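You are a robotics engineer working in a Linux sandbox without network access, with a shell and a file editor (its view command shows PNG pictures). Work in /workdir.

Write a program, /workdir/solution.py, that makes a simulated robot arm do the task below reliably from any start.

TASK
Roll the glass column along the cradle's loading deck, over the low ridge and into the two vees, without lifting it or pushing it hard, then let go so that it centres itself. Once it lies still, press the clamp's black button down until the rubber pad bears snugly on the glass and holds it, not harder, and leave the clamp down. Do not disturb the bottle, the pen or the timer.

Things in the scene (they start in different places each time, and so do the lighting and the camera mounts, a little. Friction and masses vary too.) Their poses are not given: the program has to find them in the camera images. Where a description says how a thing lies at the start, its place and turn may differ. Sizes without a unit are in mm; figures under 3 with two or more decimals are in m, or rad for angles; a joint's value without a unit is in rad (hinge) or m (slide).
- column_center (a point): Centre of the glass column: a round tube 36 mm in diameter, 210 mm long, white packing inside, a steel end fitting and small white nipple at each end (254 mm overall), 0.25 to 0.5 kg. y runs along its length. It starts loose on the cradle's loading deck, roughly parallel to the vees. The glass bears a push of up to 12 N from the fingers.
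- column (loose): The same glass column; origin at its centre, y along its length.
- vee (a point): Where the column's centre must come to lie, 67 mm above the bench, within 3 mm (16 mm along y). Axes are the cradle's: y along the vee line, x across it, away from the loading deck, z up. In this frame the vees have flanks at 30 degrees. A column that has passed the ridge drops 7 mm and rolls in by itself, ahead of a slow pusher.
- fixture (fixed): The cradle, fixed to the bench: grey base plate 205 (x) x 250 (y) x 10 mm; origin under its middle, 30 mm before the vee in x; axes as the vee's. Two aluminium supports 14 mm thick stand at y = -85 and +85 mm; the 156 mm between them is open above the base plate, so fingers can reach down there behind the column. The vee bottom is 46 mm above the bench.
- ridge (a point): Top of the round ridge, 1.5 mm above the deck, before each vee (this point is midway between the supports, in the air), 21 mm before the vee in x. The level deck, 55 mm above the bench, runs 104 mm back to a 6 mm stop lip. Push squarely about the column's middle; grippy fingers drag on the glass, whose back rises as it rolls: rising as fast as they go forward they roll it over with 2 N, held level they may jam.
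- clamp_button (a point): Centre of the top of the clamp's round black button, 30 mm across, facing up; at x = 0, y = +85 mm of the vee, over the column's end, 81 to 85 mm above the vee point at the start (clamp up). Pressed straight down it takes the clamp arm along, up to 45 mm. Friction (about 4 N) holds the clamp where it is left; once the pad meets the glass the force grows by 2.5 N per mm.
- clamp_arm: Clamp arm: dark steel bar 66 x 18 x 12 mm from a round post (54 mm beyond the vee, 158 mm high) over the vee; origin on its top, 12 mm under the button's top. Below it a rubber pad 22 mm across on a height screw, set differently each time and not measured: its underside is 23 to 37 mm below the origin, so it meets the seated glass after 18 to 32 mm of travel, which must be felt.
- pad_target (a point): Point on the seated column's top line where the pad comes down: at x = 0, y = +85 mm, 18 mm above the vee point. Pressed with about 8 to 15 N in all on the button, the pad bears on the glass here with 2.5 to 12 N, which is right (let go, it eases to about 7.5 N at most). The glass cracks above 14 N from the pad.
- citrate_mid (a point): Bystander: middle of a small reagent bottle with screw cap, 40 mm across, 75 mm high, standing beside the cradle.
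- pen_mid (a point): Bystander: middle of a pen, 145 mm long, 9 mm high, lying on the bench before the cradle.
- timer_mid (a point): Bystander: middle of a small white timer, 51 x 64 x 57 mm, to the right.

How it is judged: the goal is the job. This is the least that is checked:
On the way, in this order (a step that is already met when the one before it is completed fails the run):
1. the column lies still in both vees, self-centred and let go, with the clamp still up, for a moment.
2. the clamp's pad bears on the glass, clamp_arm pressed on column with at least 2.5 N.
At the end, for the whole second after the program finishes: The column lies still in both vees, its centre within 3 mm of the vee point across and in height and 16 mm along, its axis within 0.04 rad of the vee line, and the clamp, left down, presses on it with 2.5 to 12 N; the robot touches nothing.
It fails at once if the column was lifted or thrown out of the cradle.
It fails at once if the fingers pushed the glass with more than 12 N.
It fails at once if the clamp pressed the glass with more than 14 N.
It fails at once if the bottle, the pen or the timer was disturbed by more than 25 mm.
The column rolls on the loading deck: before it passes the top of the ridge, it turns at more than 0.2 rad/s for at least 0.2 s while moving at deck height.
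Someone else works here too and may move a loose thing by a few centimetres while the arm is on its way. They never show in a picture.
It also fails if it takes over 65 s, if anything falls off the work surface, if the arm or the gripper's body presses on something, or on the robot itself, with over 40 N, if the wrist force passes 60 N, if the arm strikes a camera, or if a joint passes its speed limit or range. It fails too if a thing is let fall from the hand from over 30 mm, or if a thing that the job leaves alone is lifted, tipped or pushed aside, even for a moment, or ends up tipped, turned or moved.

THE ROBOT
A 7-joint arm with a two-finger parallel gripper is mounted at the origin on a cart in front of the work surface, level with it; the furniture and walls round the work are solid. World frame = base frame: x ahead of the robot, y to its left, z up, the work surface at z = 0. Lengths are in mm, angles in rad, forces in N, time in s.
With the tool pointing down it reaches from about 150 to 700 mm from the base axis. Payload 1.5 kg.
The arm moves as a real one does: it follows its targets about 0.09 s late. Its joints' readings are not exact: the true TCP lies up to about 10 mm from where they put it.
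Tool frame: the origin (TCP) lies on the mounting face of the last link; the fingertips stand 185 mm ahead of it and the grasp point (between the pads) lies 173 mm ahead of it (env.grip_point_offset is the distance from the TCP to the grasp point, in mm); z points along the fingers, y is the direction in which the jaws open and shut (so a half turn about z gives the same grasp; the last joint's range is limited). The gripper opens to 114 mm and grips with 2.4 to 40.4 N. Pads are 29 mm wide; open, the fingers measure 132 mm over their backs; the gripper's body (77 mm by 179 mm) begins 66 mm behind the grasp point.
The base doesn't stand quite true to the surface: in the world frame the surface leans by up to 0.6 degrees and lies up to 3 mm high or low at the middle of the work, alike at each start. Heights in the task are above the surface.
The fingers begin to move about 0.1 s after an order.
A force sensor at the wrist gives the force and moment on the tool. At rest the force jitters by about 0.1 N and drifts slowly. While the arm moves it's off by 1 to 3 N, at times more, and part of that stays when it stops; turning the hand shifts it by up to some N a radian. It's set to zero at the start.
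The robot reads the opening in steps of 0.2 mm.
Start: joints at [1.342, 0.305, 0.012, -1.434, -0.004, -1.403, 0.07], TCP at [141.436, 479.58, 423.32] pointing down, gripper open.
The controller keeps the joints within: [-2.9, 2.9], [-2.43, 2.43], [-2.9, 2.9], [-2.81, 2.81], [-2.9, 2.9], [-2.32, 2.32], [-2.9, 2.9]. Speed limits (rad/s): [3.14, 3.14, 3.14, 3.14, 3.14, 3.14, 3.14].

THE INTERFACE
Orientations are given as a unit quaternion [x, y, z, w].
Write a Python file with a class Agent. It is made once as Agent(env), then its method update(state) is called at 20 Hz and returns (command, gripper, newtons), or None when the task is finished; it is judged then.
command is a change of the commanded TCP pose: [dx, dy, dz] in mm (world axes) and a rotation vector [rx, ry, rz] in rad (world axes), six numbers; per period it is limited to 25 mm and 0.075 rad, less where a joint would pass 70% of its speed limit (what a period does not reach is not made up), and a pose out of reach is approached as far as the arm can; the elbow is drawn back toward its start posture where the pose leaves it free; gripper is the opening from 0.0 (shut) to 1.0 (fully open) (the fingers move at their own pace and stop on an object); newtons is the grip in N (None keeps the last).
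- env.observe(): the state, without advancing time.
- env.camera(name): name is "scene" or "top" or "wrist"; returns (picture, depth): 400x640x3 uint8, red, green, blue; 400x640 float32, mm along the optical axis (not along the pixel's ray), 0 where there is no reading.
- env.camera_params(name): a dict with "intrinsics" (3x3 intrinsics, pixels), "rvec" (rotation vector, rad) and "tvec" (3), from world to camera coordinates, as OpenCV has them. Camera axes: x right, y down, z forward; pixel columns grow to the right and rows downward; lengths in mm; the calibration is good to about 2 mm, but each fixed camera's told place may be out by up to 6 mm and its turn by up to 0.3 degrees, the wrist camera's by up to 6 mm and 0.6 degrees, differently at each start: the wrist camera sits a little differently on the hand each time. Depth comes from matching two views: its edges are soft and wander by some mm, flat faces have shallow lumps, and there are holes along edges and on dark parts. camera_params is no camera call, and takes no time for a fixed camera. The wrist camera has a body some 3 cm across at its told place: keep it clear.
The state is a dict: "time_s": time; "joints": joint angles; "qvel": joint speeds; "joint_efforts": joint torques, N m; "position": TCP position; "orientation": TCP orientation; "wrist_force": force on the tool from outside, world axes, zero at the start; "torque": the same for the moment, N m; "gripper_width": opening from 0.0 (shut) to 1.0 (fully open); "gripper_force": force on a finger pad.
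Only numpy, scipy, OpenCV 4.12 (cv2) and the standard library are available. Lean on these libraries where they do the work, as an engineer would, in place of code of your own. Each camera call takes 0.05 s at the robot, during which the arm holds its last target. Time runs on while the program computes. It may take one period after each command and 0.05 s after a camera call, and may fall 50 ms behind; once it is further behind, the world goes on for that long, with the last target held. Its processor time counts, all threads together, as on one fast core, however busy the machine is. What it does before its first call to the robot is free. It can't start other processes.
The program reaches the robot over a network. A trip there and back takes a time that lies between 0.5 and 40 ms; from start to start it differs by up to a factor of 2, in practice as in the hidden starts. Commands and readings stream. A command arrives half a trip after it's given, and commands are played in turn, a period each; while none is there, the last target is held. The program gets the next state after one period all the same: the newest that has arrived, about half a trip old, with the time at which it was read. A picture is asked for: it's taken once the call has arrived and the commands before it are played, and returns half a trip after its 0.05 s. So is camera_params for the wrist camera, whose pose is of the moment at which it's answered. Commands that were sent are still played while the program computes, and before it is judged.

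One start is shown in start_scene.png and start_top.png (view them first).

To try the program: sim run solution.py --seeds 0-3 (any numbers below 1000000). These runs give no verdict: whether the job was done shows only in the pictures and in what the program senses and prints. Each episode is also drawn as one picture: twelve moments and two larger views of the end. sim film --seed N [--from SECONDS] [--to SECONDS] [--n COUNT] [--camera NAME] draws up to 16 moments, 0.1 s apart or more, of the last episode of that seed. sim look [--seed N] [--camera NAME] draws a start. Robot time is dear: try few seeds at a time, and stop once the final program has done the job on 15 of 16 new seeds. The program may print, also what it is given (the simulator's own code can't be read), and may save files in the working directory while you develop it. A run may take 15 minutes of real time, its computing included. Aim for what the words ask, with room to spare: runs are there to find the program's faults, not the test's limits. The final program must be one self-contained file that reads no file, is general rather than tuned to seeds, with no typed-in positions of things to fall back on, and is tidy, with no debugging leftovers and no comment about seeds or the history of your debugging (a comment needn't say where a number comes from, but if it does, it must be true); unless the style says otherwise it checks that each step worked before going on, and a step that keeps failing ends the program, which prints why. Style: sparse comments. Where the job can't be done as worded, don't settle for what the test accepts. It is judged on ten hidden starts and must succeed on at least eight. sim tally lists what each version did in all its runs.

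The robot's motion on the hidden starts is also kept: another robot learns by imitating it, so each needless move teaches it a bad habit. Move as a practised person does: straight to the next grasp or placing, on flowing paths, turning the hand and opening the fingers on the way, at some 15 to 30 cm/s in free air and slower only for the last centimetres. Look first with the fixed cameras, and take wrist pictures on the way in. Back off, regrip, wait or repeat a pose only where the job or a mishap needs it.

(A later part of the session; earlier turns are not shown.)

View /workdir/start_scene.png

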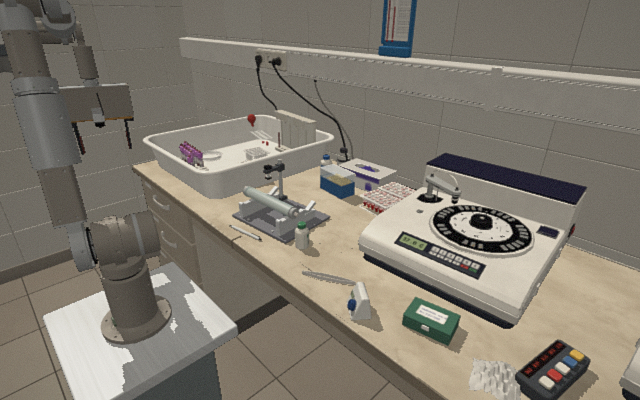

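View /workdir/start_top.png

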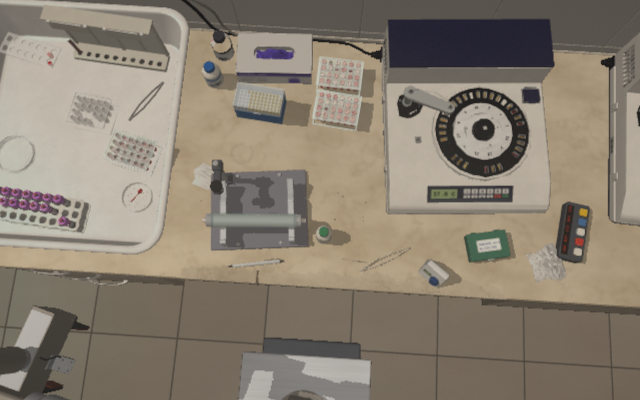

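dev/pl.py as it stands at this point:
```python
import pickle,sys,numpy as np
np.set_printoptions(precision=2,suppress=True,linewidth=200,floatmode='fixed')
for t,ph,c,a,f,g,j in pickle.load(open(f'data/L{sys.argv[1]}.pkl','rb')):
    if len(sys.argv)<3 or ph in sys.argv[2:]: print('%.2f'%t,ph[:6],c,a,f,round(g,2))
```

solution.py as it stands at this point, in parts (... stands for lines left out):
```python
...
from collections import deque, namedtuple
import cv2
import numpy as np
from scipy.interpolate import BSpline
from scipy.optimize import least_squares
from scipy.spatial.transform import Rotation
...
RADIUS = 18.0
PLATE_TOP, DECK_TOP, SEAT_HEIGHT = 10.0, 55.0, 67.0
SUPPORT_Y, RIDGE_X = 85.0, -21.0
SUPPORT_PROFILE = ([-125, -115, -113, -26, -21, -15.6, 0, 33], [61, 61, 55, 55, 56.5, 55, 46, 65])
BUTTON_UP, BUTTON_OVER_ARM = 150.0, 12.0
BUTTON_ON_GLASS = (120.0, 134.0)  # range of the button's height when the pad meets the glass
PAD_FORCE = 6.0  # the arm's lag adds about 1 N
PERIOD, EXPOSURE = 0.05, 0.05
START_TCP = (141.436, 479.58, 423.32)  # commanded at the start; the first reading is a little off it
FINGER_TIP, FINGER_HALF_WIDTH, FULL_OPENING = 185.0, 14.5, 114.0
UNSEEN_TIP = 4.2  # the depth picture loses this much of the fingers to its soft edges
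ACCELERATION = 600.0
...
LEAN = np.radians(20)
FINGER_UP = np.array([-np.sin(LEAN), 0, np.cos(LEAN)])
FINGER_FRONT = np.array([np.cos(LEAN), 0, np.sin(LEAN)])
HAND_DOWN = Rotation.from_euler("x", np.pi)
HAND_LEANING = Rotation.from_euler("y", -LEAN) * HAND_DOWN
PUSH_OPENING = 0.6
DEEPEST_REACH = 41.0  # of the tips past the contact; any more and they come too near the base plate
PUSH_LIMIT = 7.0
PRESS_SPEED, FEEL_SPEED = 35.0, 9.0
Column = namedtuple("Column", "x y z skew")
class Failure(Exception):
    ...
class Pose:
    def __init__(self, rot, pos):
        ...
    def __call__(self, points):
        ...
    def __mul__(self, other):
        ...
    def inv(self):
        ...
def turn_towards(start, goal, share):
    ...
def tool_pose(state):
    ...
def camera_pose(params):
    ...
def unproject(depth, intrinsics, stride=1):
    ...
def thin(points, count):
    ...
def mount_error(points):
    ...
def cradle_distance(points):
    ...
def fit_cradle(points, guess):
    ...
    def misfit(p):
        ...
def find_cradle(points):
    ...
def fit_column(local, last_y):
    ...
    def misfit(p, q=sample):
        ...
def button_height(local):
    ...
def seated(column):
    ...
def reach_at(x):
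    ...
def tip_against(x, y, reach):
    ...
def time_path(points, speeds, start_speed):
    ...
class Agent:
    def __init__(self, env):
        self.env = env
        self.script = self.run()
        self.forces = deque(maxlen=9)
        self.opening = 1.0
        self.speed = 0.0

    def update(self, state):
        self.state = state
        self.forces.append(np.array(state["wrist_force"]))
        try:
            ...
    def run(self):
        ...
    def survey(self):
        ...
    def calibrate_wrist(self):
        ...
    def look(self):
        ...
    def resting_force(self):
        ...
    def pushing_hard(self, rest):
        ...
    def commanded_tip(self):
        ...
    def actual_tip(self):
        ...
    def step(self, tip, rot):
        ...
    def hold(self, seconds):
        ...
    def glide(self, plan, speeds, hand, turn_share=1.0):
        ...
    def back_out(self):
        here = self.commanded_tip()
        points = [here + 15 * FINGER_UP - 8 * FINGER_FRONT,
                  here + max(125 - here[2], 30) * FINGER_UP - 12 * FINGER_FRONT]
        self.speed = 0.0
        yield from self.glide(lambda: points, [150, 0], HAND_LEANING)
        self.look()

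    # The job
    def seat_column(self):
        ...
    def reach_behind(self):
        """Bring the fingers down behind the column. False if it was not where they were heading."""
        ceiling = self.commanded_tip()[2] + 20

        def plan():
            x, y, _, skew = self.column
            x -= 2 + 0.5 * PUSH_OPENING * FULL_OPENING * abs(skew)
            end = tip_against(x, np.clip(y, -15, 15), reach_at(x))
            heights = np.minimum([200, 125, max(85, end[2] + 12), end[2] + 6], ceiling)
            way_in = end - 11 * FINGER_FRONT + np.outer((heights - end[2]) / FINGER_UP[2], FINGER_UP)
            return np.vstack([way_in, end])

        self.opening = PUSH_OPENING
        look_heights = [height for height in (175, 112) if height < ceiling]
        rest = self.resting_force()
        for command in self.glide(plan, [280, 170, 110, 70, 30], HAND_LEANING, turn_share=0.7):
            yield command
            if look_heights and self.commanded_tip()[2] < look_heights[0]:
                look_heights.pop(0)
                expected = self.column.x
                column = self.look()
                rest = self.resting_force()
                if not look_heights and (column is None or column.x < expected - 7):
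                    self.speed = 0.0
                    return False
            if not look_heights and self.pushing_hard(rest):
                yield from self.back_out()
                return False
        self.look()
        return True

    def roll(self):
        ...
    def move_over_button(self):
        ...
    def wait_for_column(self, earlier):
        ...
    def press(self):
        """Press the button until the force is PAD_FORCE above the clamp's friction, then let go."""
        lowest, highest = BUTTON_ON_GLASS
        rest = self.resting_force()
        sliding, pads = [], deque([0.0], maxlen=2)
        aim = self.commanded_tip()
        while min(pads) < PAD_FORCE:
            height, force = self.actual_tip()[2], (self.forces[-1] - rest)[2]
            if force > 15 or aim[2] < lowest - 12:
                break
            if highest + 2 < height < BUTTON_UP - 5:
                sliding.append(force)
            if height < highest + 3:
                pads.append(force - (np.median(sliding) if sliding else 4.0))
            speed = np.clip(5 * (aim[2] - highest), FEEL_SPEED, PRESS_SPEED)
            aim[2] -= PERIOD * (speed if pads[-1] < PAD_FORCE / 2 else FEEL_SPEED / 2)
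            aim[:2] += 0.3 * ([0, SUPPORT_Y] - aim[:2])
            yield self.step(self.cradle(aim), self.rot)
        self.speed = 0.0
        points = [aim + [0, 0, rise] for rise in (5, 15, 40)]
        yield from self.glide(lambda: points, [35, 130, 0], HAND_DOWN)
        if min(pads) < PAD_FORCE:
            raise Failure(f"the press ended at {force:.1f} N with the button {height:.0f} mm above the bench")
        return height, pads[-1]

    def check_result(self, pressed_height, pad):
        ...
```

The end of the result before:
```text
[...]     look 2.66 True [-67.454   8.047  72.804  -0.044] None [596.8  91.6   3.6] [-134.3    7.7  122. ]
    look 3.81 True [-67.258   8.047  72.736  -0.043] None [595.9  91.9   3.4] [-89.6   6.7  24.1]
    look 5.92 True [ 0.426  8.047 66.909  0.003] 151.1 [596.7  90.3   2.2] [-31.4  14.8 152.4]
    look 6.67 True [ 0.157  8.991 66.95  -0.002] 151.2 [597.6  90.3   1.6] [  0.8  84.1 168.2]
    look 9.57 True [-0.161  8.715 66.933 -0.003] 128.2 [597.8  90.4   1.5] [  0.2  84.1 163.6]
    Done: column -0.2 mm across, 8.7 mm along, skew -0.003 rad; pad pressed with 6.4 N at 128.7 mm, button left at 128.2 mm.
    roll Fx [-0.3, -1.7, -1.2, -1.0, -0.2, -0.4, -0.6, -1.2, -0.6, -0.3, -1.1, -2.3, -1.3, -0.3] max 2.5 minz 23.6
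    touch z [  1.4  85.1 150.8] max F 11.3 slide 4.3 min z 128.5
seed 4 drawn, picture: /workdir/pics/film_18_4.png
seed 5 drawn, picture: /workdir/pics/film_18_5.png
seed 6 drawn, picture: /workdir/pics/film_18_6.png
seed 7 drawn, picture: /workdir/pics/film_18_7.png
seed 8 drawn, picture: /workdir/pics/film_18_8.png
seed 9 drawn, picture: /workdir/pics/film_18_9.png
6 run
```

```bash
cd /workdir; python - <<'E'
s=open('solution.py').read()
def rep(a,b):
    global s
    assert s.count(a)==1,a
    s=s.replace(a,b)
rep("ceiling = self.commanded_tip()[2] + 20","start_height = self.commanded_tip()[2]")
rep("end[2] + 6], ceiling)","end[2] + 6], start_height + 10)")
rep("in (175, 112) if height < ceiling]","in (180, 118) if height < start_height]")
open('solution.py','w').write(s)
E
cat > dev/f1.py <<'E'
exec(open('/workdir/dev/wrap.py').read())
W=Agent
class Agent(W):
    "column seems to jump 30 mm back at the second look; then settling and creep are watched"
    n=0
    def look(s):
        r=super().look();s.n+=1
        if s.n==1: s.column=s.column._replace(x=s.column.x+30)
        return r
    def move_over_button(s):
        for _ in range(22):
            yield from s.hold(.05); s.look()
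        return (yield from super().move_over_button())
    def run(s):
        yield from super().run()
        for _ in range(4):
            yield from s.hold(.7); s.look()
        s.speed=0;aim=s.commanded_tip();aim[2]=s.button+4
        yield from s.glide(lambda:[aim+[0,0,10],aim],[60,4],HAND_DOWN)
        rest=s.resting_force()
        while (s.forces[-1]-rest)[2]<11.5:
            aim[2]-=.2;yield s.step(s.cradle(aim),s.rot);print(round(s.actual_tip()[2],2),round((s.forces[-1]-rest)[2],1),end=' | ')
        yield from s.glide(lambda:[aim+[0,0,10],aim+[0,0,30]],[60,4],HAND_DOWN)
E
cat > dev/f2.py <<'E'
exec(open('/workdir/dev/wrap.py').read())
W=Agent
class Agent(W):
    "first stroke is left out, so that the retry from over the button runs"
    n=0
    def roll(s):
        s.n+=1
        if s.n==1:
            yield from s.back_out(); return True
        return (yield from super().roll())
E
sim run dev/f1.py --seeds 10; sim run dev/f2.py --seeds 11
```

```bash
cd /workdir; sim film --seed 9 --from 3.2 --to 7.2 --n 16 --camera wrist
```

```text
seed 10: ran (20.67 s, 0.06 s of it while the program computed)
  peaks (forces smoothed over 0.04 s; joint_speed as a share of its limit): {'wrist_N': 11.85, 'joint_speed': 0.34}
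  printed:
    583_-4 [-73.837  -5.438  72.78   -0.031] [  0.4   0.  -12.1]
    look 2.27 True [-74.516  -7.269  72.559  -0.034] None [589.3  -9.8   1.8] [-203.9   31.3  180.4]
    look 2.73 True [-74.55   -7.566  72.51   -0.036] 150.7 [588.1  -9.4   2.8] [-120.5   -8.6  131.2]
    look 4.28 True [-74.325  -7.566  72.537  -0.032] None [587.6  -9.5   2.6] [-96.7  -8.7  24.3]
    look 5.88 True [  5.327 -10.849  69.391  -0.011] None [587.7 -10.6   2.7] [-41.3  -7.2  63.6]
    look 5.98 True [-1.009 -9.085 67.418  0.004] None [587.4 -10.7   2.4] [-40.4  -7.5  65.3]
    look 6.08 True [ 0.506 -9.334 66.624 -0.003] None [587.4 -10.6   2.4] [-40.2  -7.7  65.4]
    look 6.18 True [ 0.392 -9.39  66.562 -0.004] None [587.6 -10.6   2.5] [-40.3  -7.3  65.4]
    look 6.29 True [ 0.475 -9.579 66.63  -0.004] None [587.5 -10.6   2.4] [-40.2  -7.1  65.5]
    look 6.39 True [ 0.644 -9.332 66.655 -0.006] None [587.3 -10.6   2.4] [-39.9  -7.   65.6]
    look 6.50 True [ 0.569 -9.692 66.619 -0.004] None [587.4 -10.6   2.5] [-39.9  -6.9  65.7]
    look 6.60 True [ 0.583 -9.854 66.683 -0.006] None [587.3 -10.6   2.4] [-39.9  -6.8  65.8]
    look 6.70 True [ 0.59  -9.287 66.594 -0.004] None [587.3 -10.6   2.4] [-39.8  -6.7  65.8]
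    look 6.81 True [ 0.583 -9.608 66.651 -0.004] None [587.3 -10.6   2.3] [-39.6  -6.7  65.9]
    look 6.91 True [ 0.624 -9.201 66.61  -0.003] None [587.3 -10.6   2.4] [-40.   -6.8  65.6]
    look 7.01 True [ 0.533 -9.657 66.72  -0.005] None [587.4 -10.5   2.3] [-40.4  -7.1  65.5]
    look 7.12 True [ 0.359 -9.728 66.624 -0.002] None [587.5 -10.6   2.4] [-40.7  -7.   65.3]
    look 7.22 True [ 0.58  -9.279 66.646 -0.004] None [587.5 -10.6   2.5] [-40.7  -7.1  65.2]
    look 7.33 True [ 0.419 -9.175 66.54  -0.004] None [587.6 -10.6   2.4] [-40.9  -7.1  65.1]
    look 7.42 True [ 0.549 -9.77  66.624 -0.003] None [587.4 -10.5   2.4] [-40.8  -7.2  65.1]
    look 7.53 True [ 0.551 -9.773 66.594 -0.005] None [587.4 -10.6   2.5] [-40.8  -7.2  65.1]
    look 7.63 True [ 0.411 -9.695 66.652 -0.003] None [587.6 -10.6   2.4] [-41.   -7.2  65.2]
    look 7.73 True [ 0.506 -9.702 66.547 -0.003] None [587.5 -10.5   2.5] [-40.9  -7.2  65.1]
    look 7.83 True [ 0.578 -9.93  66.651 -0.005] None [587.4 -10.6   2.4] [-40.8  -7.2  65.1]
    look 7.94 True [ 0.632 -9.31  66.587 -0.005] None [587.4 -10.6   2.4] [-40.9  -7.2  65. ]
    look 8.04 True [ 0.547 -9.418 66.578 -0.004] None [587.4 -10.6   2.5] [-40.8  -7.1  65. ]
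    look 8.80 True [ 0.475 -9.418 66.604 -0.001] 151.0 [587.9 -11.1   2.3] [-33.3  -0.6 148.9]
    look 9.60 True [-0.147 -6.843 66.723 -0.002] 150.8 [589.4 -10.6   1.3] [ -0.8  84.7 166.7]
    look 12.50 True [-0.056 -7.53  66.684 -0.003] 129.1 [589.3 -10.6   1.2] [  1.2  84.3 164.1]
    Done: column -0.1 mm across, -7.5 mm along, skew -0.003 rad; pad pressed with 6.6 N at 129.3 mm, button left at 129.1 mm.
    look 13.26 True [-0.405 -6.978 66.718 -0.004] 129.1 [589.6 -10.7   1.2] [  0.9  84.3 166.7]
    look 14.01 True [-0.488 -6.944 66.718 -0.003] 129.1 [589.7 -10.8   1.2] [  1.1  84.  167. ]
    look 14.76 True [-0.414 -7.245 66.669 -0.003] 129.0 [589.6 -10.7   1.3] [  0.9  84.  166.7]
    look 15.52 True [-0.177 -7.374 66.668 -0.003] 129.0 [589.4 -10.7   1.2] [  1.1  83.9 166.6]
    133.28 -0.1 | 132.91 0.2 | 132.73 -0.1 | 132.56 0.1 | 132.37 0.1 | 132.13 0.2 | 131.93 0.2 | 131.71 -0.1 | 131.51 0.1 | 131.31 -0.1 | 131.11 -0.0 | 130.88 0.2 | 130.69 -0.1 | 130.5 -0.1 | 130.32 0.3 | 130.07 0.0 | 129.93 0.1 | 129.7 0.2 | 129.48 0.2 | 129.38 0.6 | 129.34 0.9 | 129.34 1.3 | 129.35 1.7 | 129.36 2.2 | 129.34 2.9 | 129.29 3.6 | 129.31 4.3 | 129.29 5.1 | 129.31 5.8 | 129.27 6.4 | 129.25 7.1 | 129.27 7.7 | 129.26 8.2 | 129.29 8.5 | 129.26 9.0 | 129.24 9.6 | 129.27 10.3 | 129.26 10.6 | 129.27 11.4 | 129.2 11.4 | 129.08 11.6 | roll Fx [0.2, -0.6, -0.7, 0.5, 0.4, 0.5, -0.2, -0.4, -0.3, 0.1, 1.0, 0.4, -0.9, -1.6, 1.0] max 1.7 minz 23.8
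    touch z [  1.   83.4 150.6] max F 11.3 slide 4.4 min z 129.1
seed 10 drawn, picture: /workdir/pics/film_19_10.png
1 run
seed 11: ran (17.69 s, 0.05 s of it while the program computed)
  peaks (forces smoothed over 0.04 s; joint_speed as a share of its limit): {'wrist_N': 11.58, 'joint_speed': 0.37}
  printed:
    576_12 [-88.91    6.676  71.726   0.049] [  0.2   0.7 -15.8]
    look 2.11 True [-87.4     8.546  72.773   0.036] None [586.7   5.    2.7] [-224.    34.1  182.7]
    look 2.57 True [-87.375   8.566  72.8     0.036] None [585.6   8.    2.8] [-158.6    6.3  130.7]
    look 3.77 True [-87.243   8.566  72.764   0.04 ] None [585.5   8.7   3. ] [-109.8    6.3   23.7]
    look 5.22 True [-87.296   8.434  72.758   0.037] None [585.4   8.2   2.8] [-152.4    8.   114.2]
    look 6.03 True [-87.234   8.537  72.643   0.034] 148.0 [585.3   5.9   2.9] [-71.1  16.2 152.6]
    look 6.88 True [-87.834   8.537  72.764   0.035] 148.2 [586.3   5.    2.5] [  1.3  84.5 166.8]
    look 7.93 True [-87.142   8.684  72.781   0.034] None [585.6   7.3   3.1] [-156.4    6.5  131.5]
    look 9.13 True [-87.124   8.684  72.73    0.037] None [585.2   8.9   2.8] [-108.7    4.9   24.2]
    look 11.58 True [ 0.116  8.684 66.775  0.002] 148.2 [585.7   5.6   2.7] [-31.8  15.8 151.4]
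    look 12.34 True [-0.16   7.255 66.842 -0.002] 148.1 [585.8   5.    2.8] [  1.4  84.  167.3]
    look 16.34 True [-0.474  7.363 66.781 -0.   ] 120.2 [586.2   5.3   2.8] [  0.9  82.8 153.2]
    Done: column -0.5 mm across, 7.4 mm along, skew -0.000 rad; pad pressed with 6.3 N at 119.8 mm, button left at 120.2 mm.
    roll Fx [-0.4, -0.6, -1.0, -0.4, -0.4, -0.2, -1.1, -1.2, -0.5, -0.1, -0.8, -0.3, -0.8, -0.1, -0.9, -2.9, -1.8, -0.8] max 2.9 minz 23.3
    touch z [  1.3  84.7 147.5] max F 11.5 slide 4.9 min z 119.6
seed 11 drawn, picture: /workdir/pics/film_20_11.png
1 run
```

```text
picture: /workdir/pics/part_0_9.png
```

View /workdir/pics/part_0_9.png

```bash
cd /workdir; python dev/pl.py 583_-4 reach_behind | sed -n 36,70p; python dev/pl.py 576_12 | awk '$1>11.9' | awk 'NR<22 || $1>15.3'; sed -n '/^class Agent/,$p' solution.py | head -0
```

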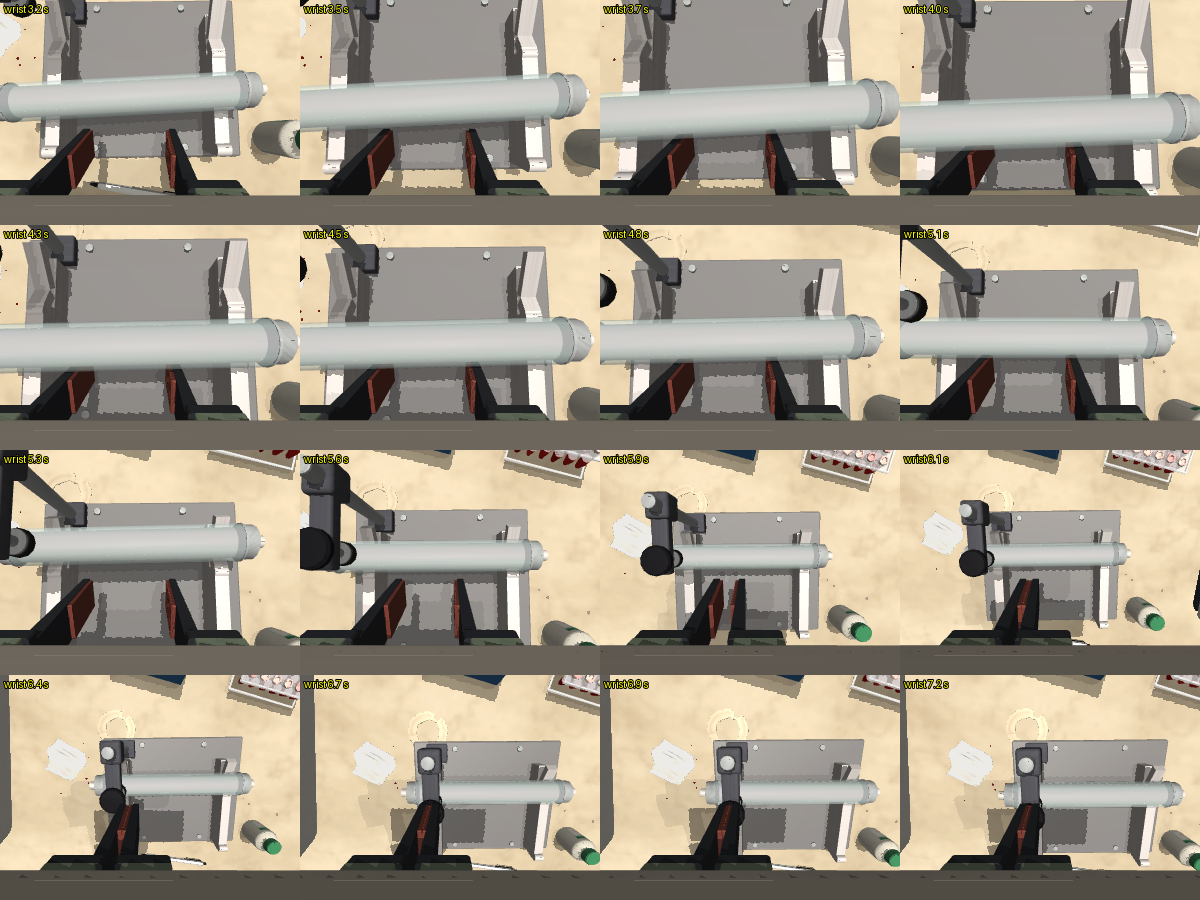

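```text
1.92 reach_ [-237.13   71.79  193.20] [-261.16   92.20  199.05] [-0.41  1.08 -0.19] 0.6
1.97 reach_ [-227.93   62.54  191.02] [-252.04   82.88  197.69] [-0.86  1.47  0.15] 0.6
2.02 reach_ [-218.77   53.39  188.71] [-242.94   73.62  195.91] [-0.57  1.15 -1.16] 0.6
2.07 reach_ [-209.67   44.36  186.26] [-233.91   64.32  193.90] [ 0.34  1.34 -0.30] 0.6
2.12 reach_ [-200.61   35.44  183.62] [-224.78   55.07  191.76] [ 1.32  0.18 -1.10] 0.6
2.17 reach_ [-191.63   26.71  180.76] [-215.57   45.91  189.55] [0.89 0.63 0.03] 0.6
2.22 reach_ [-182.73   18.20  177.57] [-206.64   36.90  187.04] [ 1.52 -0.53 -0.03] 0.6
2.27 reach_ [-171.35   12.15  171.12] [-203.86   31.30  180.41] [ 1.08  0.44 -0.19] 0.6
2.38 reach_ [-156.16    3.50  167.34] [-191.50   14.63  174.21] [-2.26 -0.87  0.65] 0.6
2.42 reach_ [-142.95   -3.64  161.65] [-183.95   14.53  171.17] [-3.09  2.50 -0.55] 0.6
2.48 reach_ [-134.28   -5.59  151.99] [-169.22    9.12  168.83] [1.65 1.07 1.81] 0.6
2.52 reach_ [-127.83   -6.01  142.17] [-154.89   -0.31  164.53] [1.48 0.89 1.42] 0.6
2.58 reach_ [-122.32   -6.33  132.96] [-142.80   -9.35  157.79] [ 2.59 -2.42  2.10] 0.6
2.62 reach_ [-117.57   -6.56  124.35] [-135.17  -12.39  148.56] [ 1.05  1.15 -1.12] 0.6
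2.67 reach_ [-113.44   -6.74  116.34] [-128.11  -11.03  139.93] [ 0.32 -1.01 -1.12] 0.6
2.73 reach_ [-112.98   -6.97  115.59] [-120.48   -8.62  131.15] [ 0.95  1.09 -0.17] 0.6
2.83 reach_ [-115.22   -7.01  116.06] [-114.73   -9.86  118.56] [ 0.21  0.09 -1.54] 0.6
2.88 reach_ [-118.90   -7.09  116.84] [-113.30  -11.47  117.73] [ 1.27 -0.90 -0.02] 0.6
2.92 reach_ [-124.03   -7.20  117.91] [-113.96  -10.59  117.02] [ 1.43  0.69 -0.69] 0.6
2.98 reach_ [-130.59   -7.33  119.27] [-116.89  -10.60  116.53] [0.66 0.54 0.11] 0.6
3.02 reach_ [-138.59   -7.50  120.90] [-120.99  -10.53  117.03] [ 1.06 -0.01 -0.65] 0.6
3.08 reach_ [-139.64   -7.57  115.75] [-126.43   -9.21  118.11] [ 1.67  0.78 -0.74] 0.6
3.12 reach_ [-136.83   -7.57  108.03] [-133.35   -8.37  119.28] [-0.77 -1.10  0.78] 0.6
3.17 reach_ [-134.32   -7.57  101.12] [-137.72   -6.53  117.34] [-2.21  1.71  0.67] 0.6
3.23 reach_ [-131.98   -7.57   94.68] [-137.13   -7.68  113.16] [-0.33 -1.40  1.26] 0.6
3.27 reach_ [-129.78   -7.57   88.64] [-135.15   -7.78  107.15] [-0.02  0.33  0.19] 0.6
3.33 reach_ [-127.70   -7.57   82.93] [-133.13   -7.56  100.71] [ 0.02  0.48 -0.95] 0.6
3.38 reach_ [-125.73   -7.57   77.52] [-130.93   -7.35   94.49] [ 0.75  0.46 -0.28] 0.6
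3.42 reach_ [-123.86   -7.57   72.37] [-128.80   -7.27   88.55] [ 0.18  0.49 -0.13] 0.6
3.48 reach_ [-122.06   -7.57   67.46] [-126.75   -7.25   82.97] [0.83 0.33 0.06] 0.6
3.52 reach_ [-120.35   -7.57   62.74] [-124.79   -7.25   77.65] [ 0.28  0.03 -0.48] 0.6
3.58 reach_ [-118.70   -7.57   58.21] [-122.86   -7.23   72.59] [ 0.35  0.49 -0.26] 0.6
3.62 reach_ [-117.11   -7.57   53.83] [-120.91   -7.22   67.59] [ 0.50  0.77 -0.02] 0.6
3.67 reach_ [-115.52   -7.57   49.62] [-119.09   -7.29   62.73] [ 0.72 -0.20  0.42] 0.6
3.73 reach_ [-113.85   -7.57   45.61] [-117.39   -7.45   57.99] [0.63 0.07 0.82] 0.6
11.94 move_o [ -8.98  65.48 179.69] [-13.97  44.35 184.11] [-0.52  0.30  0.50] 0.0
11.99 move_o [ -6.19  71.58 178.33] [-10.75  51.46 184.62] [-0.61  1.66  0.39] 0.0
12.04 move_o [ -3.79  76.87 175.97] [ -7.65  58.24 184.36] [-0.73  0.62  0.51] 0.0
12.09 move_o [ -1.95  80.91 172.60] [ -4.54  64.57 183.34] [-0.08  0.51  1.12] 0.0
12.14 move_o [ -0.81  83.39 168.72] [ -1.17  70.54 181.45] [-0.20  0.76  1.50] 0.0
12.19 move_o [ -0.26  84.57 165.08] [  2.15  75.93 178.64] [1.37 1.68 0.18] 0.0
12.24 move_o [ -0.06  84.98 162.13] [  2.37  78.94 174.74] [-0.15  0.26  0.08] 0.0
12.29 move_o [ -0.02  85.04 160.01] [  2.13  81.32 170.39] [-0.33 -0.03 -0.37] 0.0
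12.34 press [ -0.43  85.32 158.21] [  1.44  83.97 167.29] [-0.74 -0.10 -0.45] 0.0
12.44 press [ -0.30  85.22 156.46] [  2.48  85.96 163.48] [-0.12  0.63 -0.03] 0.0
12.49 press [ -0.21  85.16 154.71] [  1.83  85.10 161.94] [-0.35 -0.35  0.71] 0.0
12.54 press [ -0.15  85.11 152.96] [  1.42  84.77 159.84] [-0.43 -0.30  0.79] 0.0
12.59 press [ -0.10  85.08 151.21] [  1.35  84.65 157.59] [-0.07  0.16  0.65] 0.0
12.64 press [ -0.07  85.05 149.46] [  1.35  84.54 155.37] [-0.38 -0.11  0.20] 0.0
12.69 press [ -0.05  85.04 147.71] [  1.27  84.61 153.23] [-0.14 -0.24 -0.37] 0.0
12.74 press [ -0.04  85.03 145.96] [  1.27  84.64 151.23] [-0.17  0.25 -0.06] 0.0
12.79 press [ -0.02  85.02 144.21] [  1.28  84.65 149.21] [0.13 0.27 0.14] 0.0
12.84 press [ -0.02  85.01 142.46] [  1.30  84.75 147.52] [-0.42  0.54  3.39] 0.0
12.89 press [ -0.01  85.01 140.71] [  1.28  84.75 147.03] [-0.17  0.39  5.41] 0.0
12.94 press [ -0.01  85.01 139.03] [  1.29  84.78 145.79] [-0.39 -0.29  4.99] 0.0
12.99 press [ -0.01  85.00 137.77] [  1.31  84.76 143.91] [-0.08 -0.42  4.79] 0.0
15.34 press [ -0.00  85.00 117.37] [  1.20  84.94 120.38] [0.03 3.15 9.91] 0.0
15.39 press [ -0.00  85.00 117.14] [  1.20  84.95 120.24] [-0.55  3.13 10.09] 0.0
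15.44 press [ -0.00  85.00 116.92] [  1.20  84.94 120.15] [-0.32  2.89 10.48] 0.0
15.49 press [ -0.00  85.00 116.69] [  1.21  84.95 120.03] [-0.43  3.02 10.70] 0.0
15.54 press [ -0.00  85.00 116.47] [  1.19  84.97 119.91] [-0.60  3.04 10.95] 0.0
15.59 press [ -0.00  85.00 116.24] [  1.21  84.94 119.82] [-0.44  2.77 11.22] 0.0
15.64 press [ -0.00  85.00 116.99] [  1.21  84.95 119.72] [-0.24  2.86 11.51] 0.0
15.69 press [ -0.00  85.00 118.74] [  1.19  84.94 119.62] [-0.64  2.83 11.39] 0.0
15.74 press [ -0.00  85.00 120.97] [  1.21  84.97 119.61] [-0.66  2.82 11.45] 0.0
15.79 press [ -0.00  85.00 124.03] [  1.19  84.96 119.65] [ 0.37  3.19 10.84] 0.0
15.84 press [ -0.00  85.00 128.34] [  1.20  84.90 119.71] [1.64 3.70 6.30] 0.0
15.89 press [ -0.00  85.00 133.37] [ -0.42  83.16 119.79] [0.81 0.54 2.50] 0.0
15.94 press [ -0.00  85.00 138.26] [ -4.32  79.23 120.33] [ 0.10 -0.09 -1.08] 0.0
15.99 press [ -0.00  85.00 142.74] [ -4.35  77.83 122.50] [-0.11 -0.17 -1.09] 0.0
16.04 press [ -0.00  85.00 146.69] [ -0.88  78.47 127.00] [ 1.03  1.83 -0.84] 0.0
16.09 press [ -0.00  85.00 150.00] [  0.36  77.61 132.97] [-0.20 -0.11  0.01] 0.0
16.14 press [ -0.00  85.00 152.65] [  0.24  78.47 138.61] [-0.31 -0.38  0.21] 0.0
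16.19 press [ -0.00  85.00 154.58] [  0.87  80.00 143.53] [-0.79  0.56  0.81] 0.0
16.24 press [ -0.00  85.00 155.77] [  1.37  81.39 147.75] [ 0.79 -0.01 -0.04] 0.0
16.29 press [ -0.00  85.00 156.24] [  1.02  82.18 150.98] [0.11 0.02 0.85] 0.0
16.34  [ -0.06  84.72 156.17] [  0.93  82.83 153.24] [0.47 0.14 0.37] 0.0
```

```bash
cd /workdir; python - <<'E'
s=open('solution.py').read()
def rep(a,b):
    global s
    assert s.count(a)==1,a
    s=s.replace(a,b)
rep("[35, 130, 0], HAND_DOWN","[25, 110, 0], HAND_DOWN")
rep("""        self.speed = 0.0

    def update""","""        self.speed = 0.0
        self.state = self.tip = self.rot = None
        self.mount = self.intrinsics = None
        self.cradle = self.column = self.button = None

    def update""")
rep("""                rest = self.resting_force()
                if not look_heights and (col""","""                rest = self.resting_force()
                if abs(self.column.x - expected) > 7:
                    print(f"The column has been moved by {self.column.x - expected:.0f} mm; following it.")
                if not look_heights and (col""")
open('solution.py','w').write(s)
E
sim run solution.py --seeds 100-107 | grep -v drawn
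```

```text
seed 100: ran (10.8 s, 0.07 s of it while the program computed)
  peaks (forces smoothed over 0.04 s; joint_speed as a share of its limit): {'wrist_N': 11.8, 'joint_speed': 0.36}
  printed:
    Done: column -0.2 mm across, 2.7 mm along, skew -0.004 rad; pad pressed with 6.4 N at 130.8 mm, button left at 130.7 mm.
seed 101: ran (11.84 s, 0.07 s of it while the program computed)
  peaks (forces smoothed over 0.04 s; joint_speed as a share of its limit): {'wrist_N': 11.81, 'joint_speed': 0.38}
  printed:
    Done: column 0.2 mm across, 9.1 mm along, skew -0.001 rad; pad pressed with 6.5 N at 122.4 mm, button left at 122.4 mm.
seed 102: ran (11.93 s, 0.06 s of it while the program computed)
  peaks (forces smoothed over 0.04 s; joint_speed as a share of its limit): {'wrist_N': 12.02, 'joint_speed': 0.34}
  printed:
    Done: column -0.1 mm across, -0.5 mm along, skew -0.001 rad; pad pressed with 6.5 N at 120.3 mm, button left at 119.4 mm.
seed 103: ran (12.04 s, 0.07 s of it while the program computed)
  peaks (forces smoothed over 0.04 s; joint_speed as a share of its limit): {'wrist_N': 11.61, 'joint_speed': 0.35}
  printed:
    Done: column 0.1 mm across, -7.7 mm along, skew 0.000 rad; pad pressed with 6.5 N at 117.6 mm, button left at 117.8 mm.
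seed 104: ran (12.22 s, 0.05 s of it while the program computed)
  peaks (forces smoothed over 0.04 s; joint_speed as a share of its limit): {'wrist_N': 11.48, 'joint_speed': 0.37}
  printed:
    Done: column -0.5 mm across, 5.4 mm along, skew 0.001 rad; pad pressed with 6.2 N at 120.8 mm, button left at 121.2 mm.
seed 105: ran (11.1 s, 0.08 s of it while the program computed)
  peaks (forces smoothed over 0.04 s; joint_speed as a share of its limit): {'wrist_N': 12.63, 'joint_speed': 0.35}
  printed:
    Done: column -0.2 mm across, -4.7 mm along, skew -0.000 rad; pad pressed with 6.4 N at 126.3 mm, button left at 125.7 mm.
seed 106: ran (11.62 s, 0.05 s of it while the program computed)
  peaks (forces smoothed over 0.04 s; joint_speed as a share of its limit): {'wrist_N': 11.95, 'joint_speed': 0.34}
  printed:
    Done: column -0.1 mm across, -7.7 mm along, skew 0.000 rad; pad pressed with 6.3 N at 121.2 mm, button left at 120.8 mm.
seed 107: ran (10.94 s, 0.07 s of it while the program computed)
  peaks (forces smoothed over 0.04 s; joint_speed as a share of its limit): {'wrist_N': 11.96, 'joint_speed': 0.41}
  printed:
    Done: column -0.1 mm across, -7.3 mm along, skew -0.001 rad; pad pressed with 6.7 N at 130.8 mm, button left at 130.2 mm.
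8 run
```

```bash
cd /workdir; sim run solution.py --seeds 108-115; sim film --seed 104 --from 3.8 --to 5.0 --n 4 --camera wrist
```

```text
seed 108: ran (11.9 s, 0.08 s of it while the program computed)
  peaks (forces smoothed over 0.04 s; joint_speed as a share of its limit): {'wrist_N': 11.37, 'joint_speed': 0.35}
  printed:
    Done: column -0.1 mm across, -8.2 mm along, skew -0.002 rad; pad pressed with 6.2 N at 125.7 mm, button left at 125.7 mm.
seed 109: ran (11.97 s, 0.09 s of it while the program computed)
  peaks (forces smoothed over 0.04 s; joint_speed as a share of its limit): {'wrist_N': 10.91, 'joint_speed': 0.38}
  printed:
    Done: column -0.7 mm across, -6.9 mm along, skew -0.003 rad; pad pressed with 6.6 N at 119.7 mm, button left at 119.1 mm.
seed 110: ran (11.24 s, 0.07 s of it while the program computed)
  peaks (forces smoothed over 0.04 s; joint_speed as a share of its limit): {'wrist_N': 11.96, 'joint_speed': 0.36}
  printed:
    Done: column 0.0 mm across, 7.3 mm along, skew -0.003 rad; pad pressed with 6.4 N at 129.5 mm, button left at 129.3 mm.
seed 111: ran (11.56 s, 0.08 s of it while the program computed)
  peaks (forces smoothed over 0.04 s; joint_speed as a share of its limit): {'wrist_N': 11.55, 'joint_speed': 0.5}
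  printed:
    Done: column -0.4 mm across, -6.5 mm along, skew -0.005 rad; pad pressed with 6.5 N at 124.0 mm, button left at 124.4 mm.
seed 112: ran (11.82 s)
  peaks (forces smoothed over 0.04 s; joint_speed as a share of its limit): {'wrist_N': 11.75, 'joint_speed': 0.38}
  printed:
    Done: column -0.4 mm across, 0.1 mm along, skew -0.002 rad; pad pressed with 6.2 N at 122.1 mm, button left at 121.8 mm.
seed 113: ran (11.89 s, 0.07 s of it while the program computed)
  peaks (forces smoothed over 0.04 s; joint_speed as a share of its limit): {'wrist_N': 12.0, 'joint_speed': 0.36}
  printed:
    Done: column -0.2 mm across, 8.6 mm along, skew -0.003 rad; pad pressed with 6.1 N at 119.8 mm, button left at 119.8 mm.
seed 114: ran (10.99 s, 0.07 s of it while the program computed)
  peaks (forces smoothed over 0.04 s; joint_speed as a share of its limit): {'wrist_N': 11.58, 'joint_speed': 0.52}
  printed:
    Done: column -0.3 mm across, 2.8 mm along, skew -0.001 rad; pad pressed with 6.2 N at 128.8 mm, button left at 129.1 mm.
seed 115: ran (12.11 s, 0.08 s of it while the program computed)
  peaks (forces smoothed over 0.04 s; joint_speed as a share of its limit): {'wrist_N': 12.51, 'joint_speed': 0.5}
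  printed:
    Done: column -0.4 mm across, -8.7 mm along, skew -0.004 rad; pad pressed with 6.4 N at 124.2 mm, button left at 123.0 mm.
seed 108 drawn, picture: /workdir/pics/film_36_108.png
seed 109 drawn, picture: /workdir/pics/film_36_109.png
seed 110 drawn, picture: /workdir/pics/film_36_110.png
seed 111 drawn, picture: /workdir/pics/film_36_111.png
seed 112 drawn, picture: /workdir/pics/film_36_112.png
seed 113 drawn, picture: /workdir/pics/film_36_113.png
seed 114 drawn, picture: /workdir/pics/film_36_114.png
seed 115 drawn, picture: /workdir/pics/film_36_115.png
8 run
picture: /workdir/pics/part_1_104.png
```

View /workdir/pics/film_36_115.png

View /workdir/pics/part_1_104.png

```bash
cd /workdir; sim tally | tail -15; grep -n "#" solution.py; python - <<'E'
import cv2,glob,numpy as np
fs=sorted(glob.glob('pics/film_*_1[01][0-9].png'),key=lambda f:f[-7:])
T=[]
for f in fs:
    im=cv2.imread(f);T.append(im[675:,600:][130:310,120:480])
cv2.imwrite('a.png',np.vstack([np.hstack(T[i:i+4]) for i in range(0,16,4)]))
E
```

View /workdir/a.png

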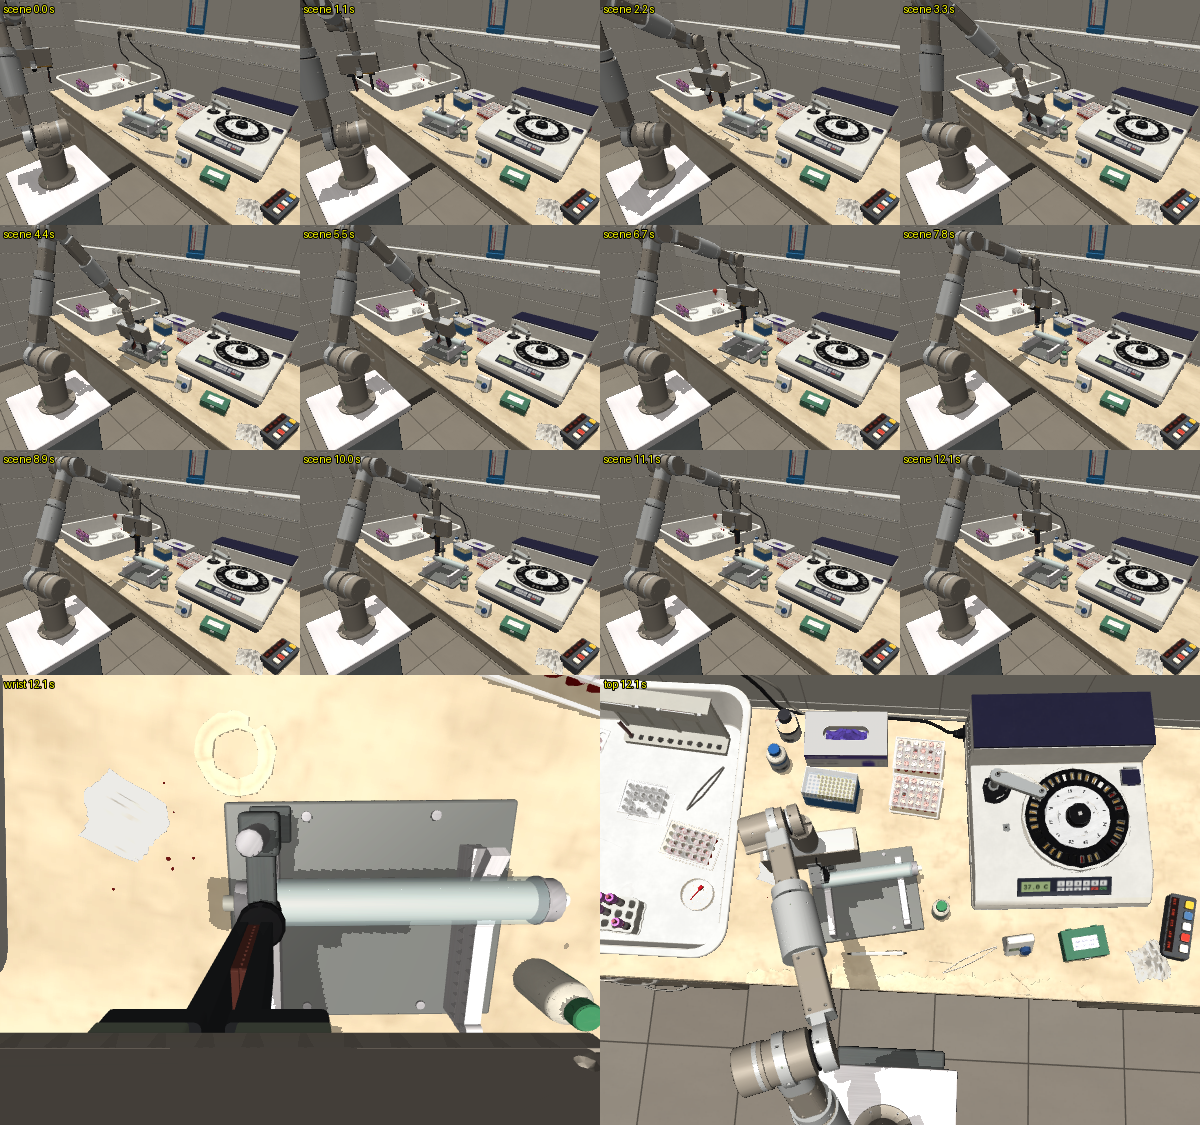

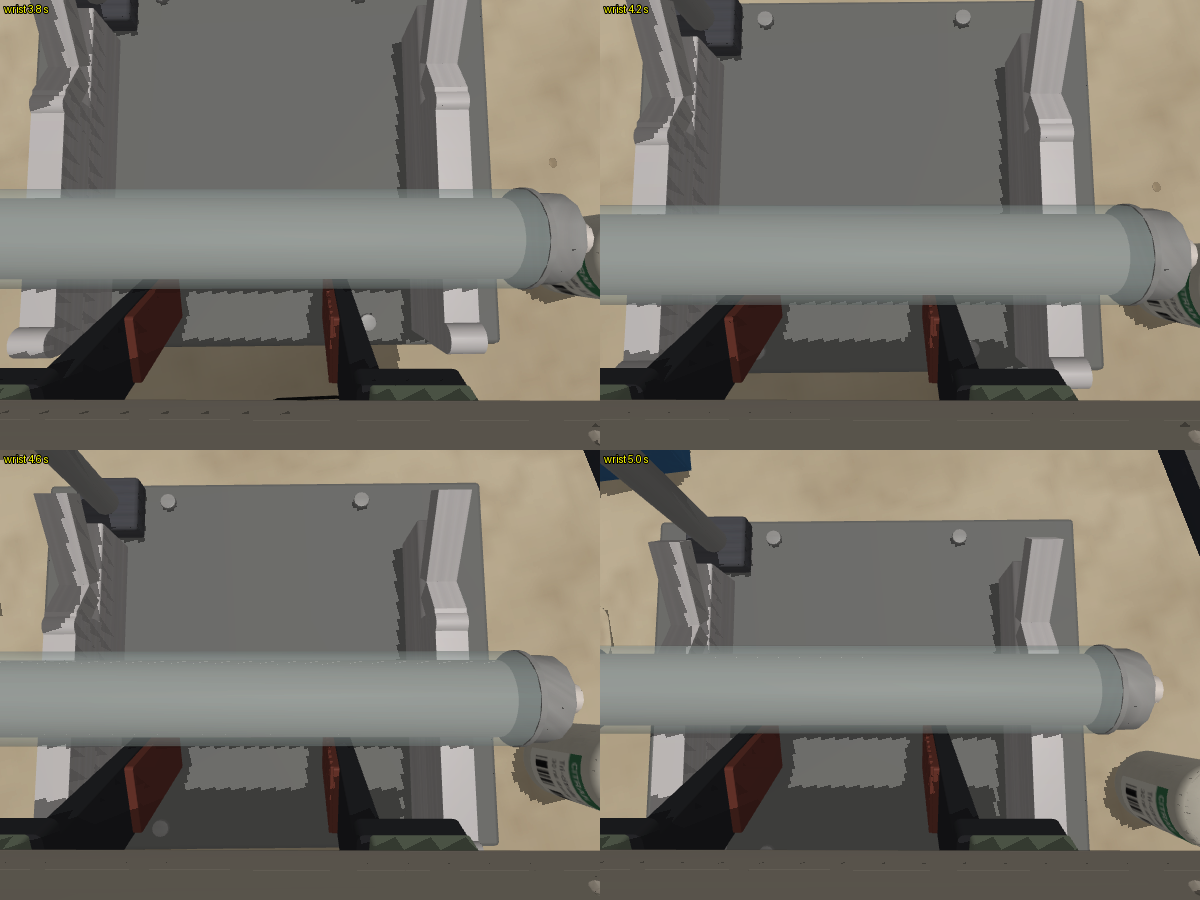

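```text
version 1, dev/grab.py: 6 runs, on seeds 0-5; peak wrist force 0 N, highest fall 0 mm, largest shift of a thing to be left alone 0 mm
version 2, dev/probe.py: 4 runs, on seeds 0-3; peak wrist force 2 N, highest fall 0 mm, largest shift of a thing to be left alone 0 mm
version 3, dev/wrap.py: 2 runs, on seeds 2-3; peak wrist force 12 N, highest fall 1 mm, largest shift of a thing to be left alone 0 mm
version 4, dev/wrap.py: 6 runs, on seeds 4-9; peak wrist force 12 N, highest fall 1 mm, largest shift of a thing to be left alone 0 mm
version 5, dev/f1.py: 1 runs, on seeds 10; peak wrist force 12 N, highest fall 1 mm, largest shift of a thing to be left alone 0 mm
version 6, dev/f2.py: 1 runs, on seeds 11; peak wrist force 12 N, highest fall 1 mm, largest shift of a thing to be left alone 0 mm
version 7, solution.py as it stands: 16 runs, on seeds 100-115; peak wrist force 13 N, highest fall 1 mm, largest shift of a thing to be left alone 0 mm
10:# Cradle frame: origin on the bench under the vee point, axes as the vee's. Units: mm, s, N, rad.
16:BUTTON_ON_GLASS = (120.0, 134.0)  # range of the button's height when the pad meets the glass
17:PAD_FORCE = 6.0  # the arm's lag adds about 1 N
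20:START_TCP = (141.436, 479.58, 423.32)  # commanded at the start; the first reading is a little off it
22:UNSEEN_TIP = 4.2  # the depth picture loses this much of the fingers to its soft edges
25:# Leaning back keeps the gripper's body off the clamp and makes the glass less apt to jam.
32:DEEPEST_REACH = 41.0  # of the tips past the contact; any more and they come too near the base plate
141:        template[(x > -120) & (x < -25)] = 35  # the column, averaged over where it may lie
248:    # Sensing
300:    # Moving
337:    # The job
```

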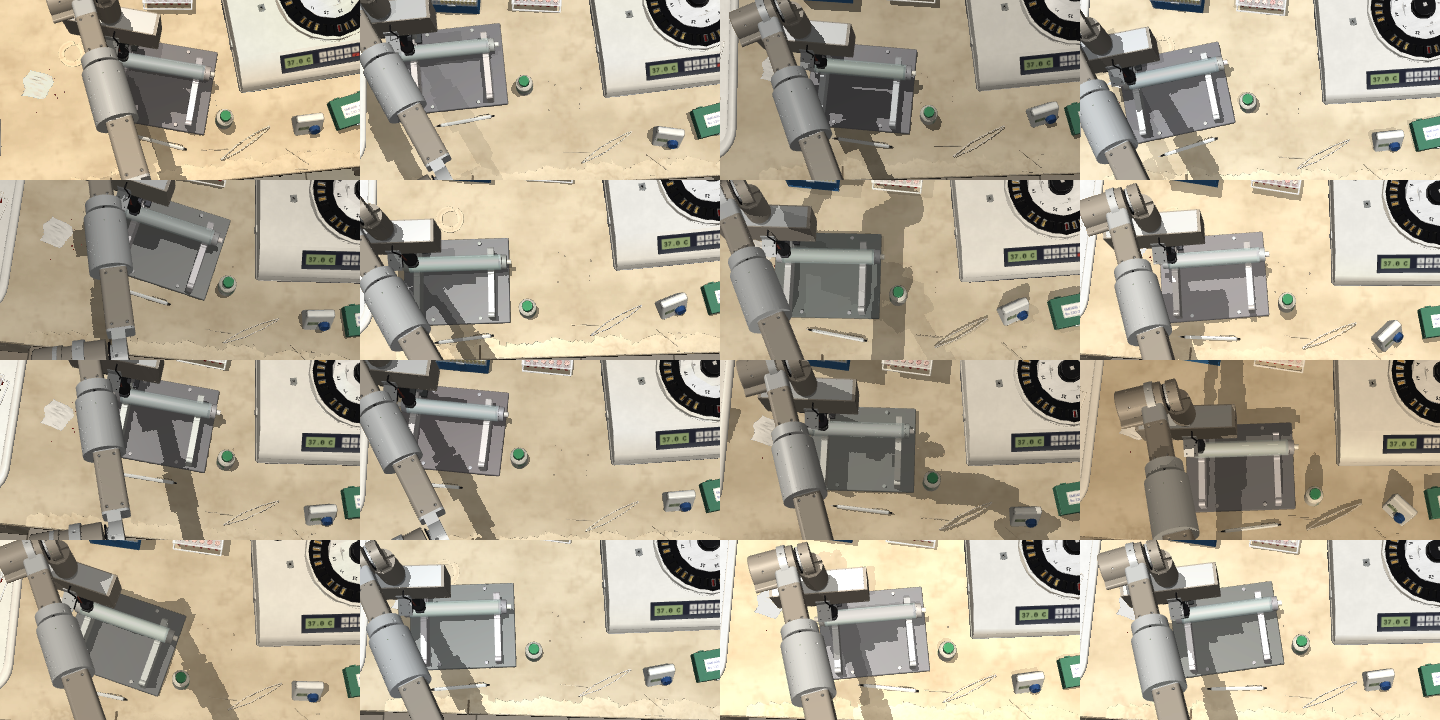

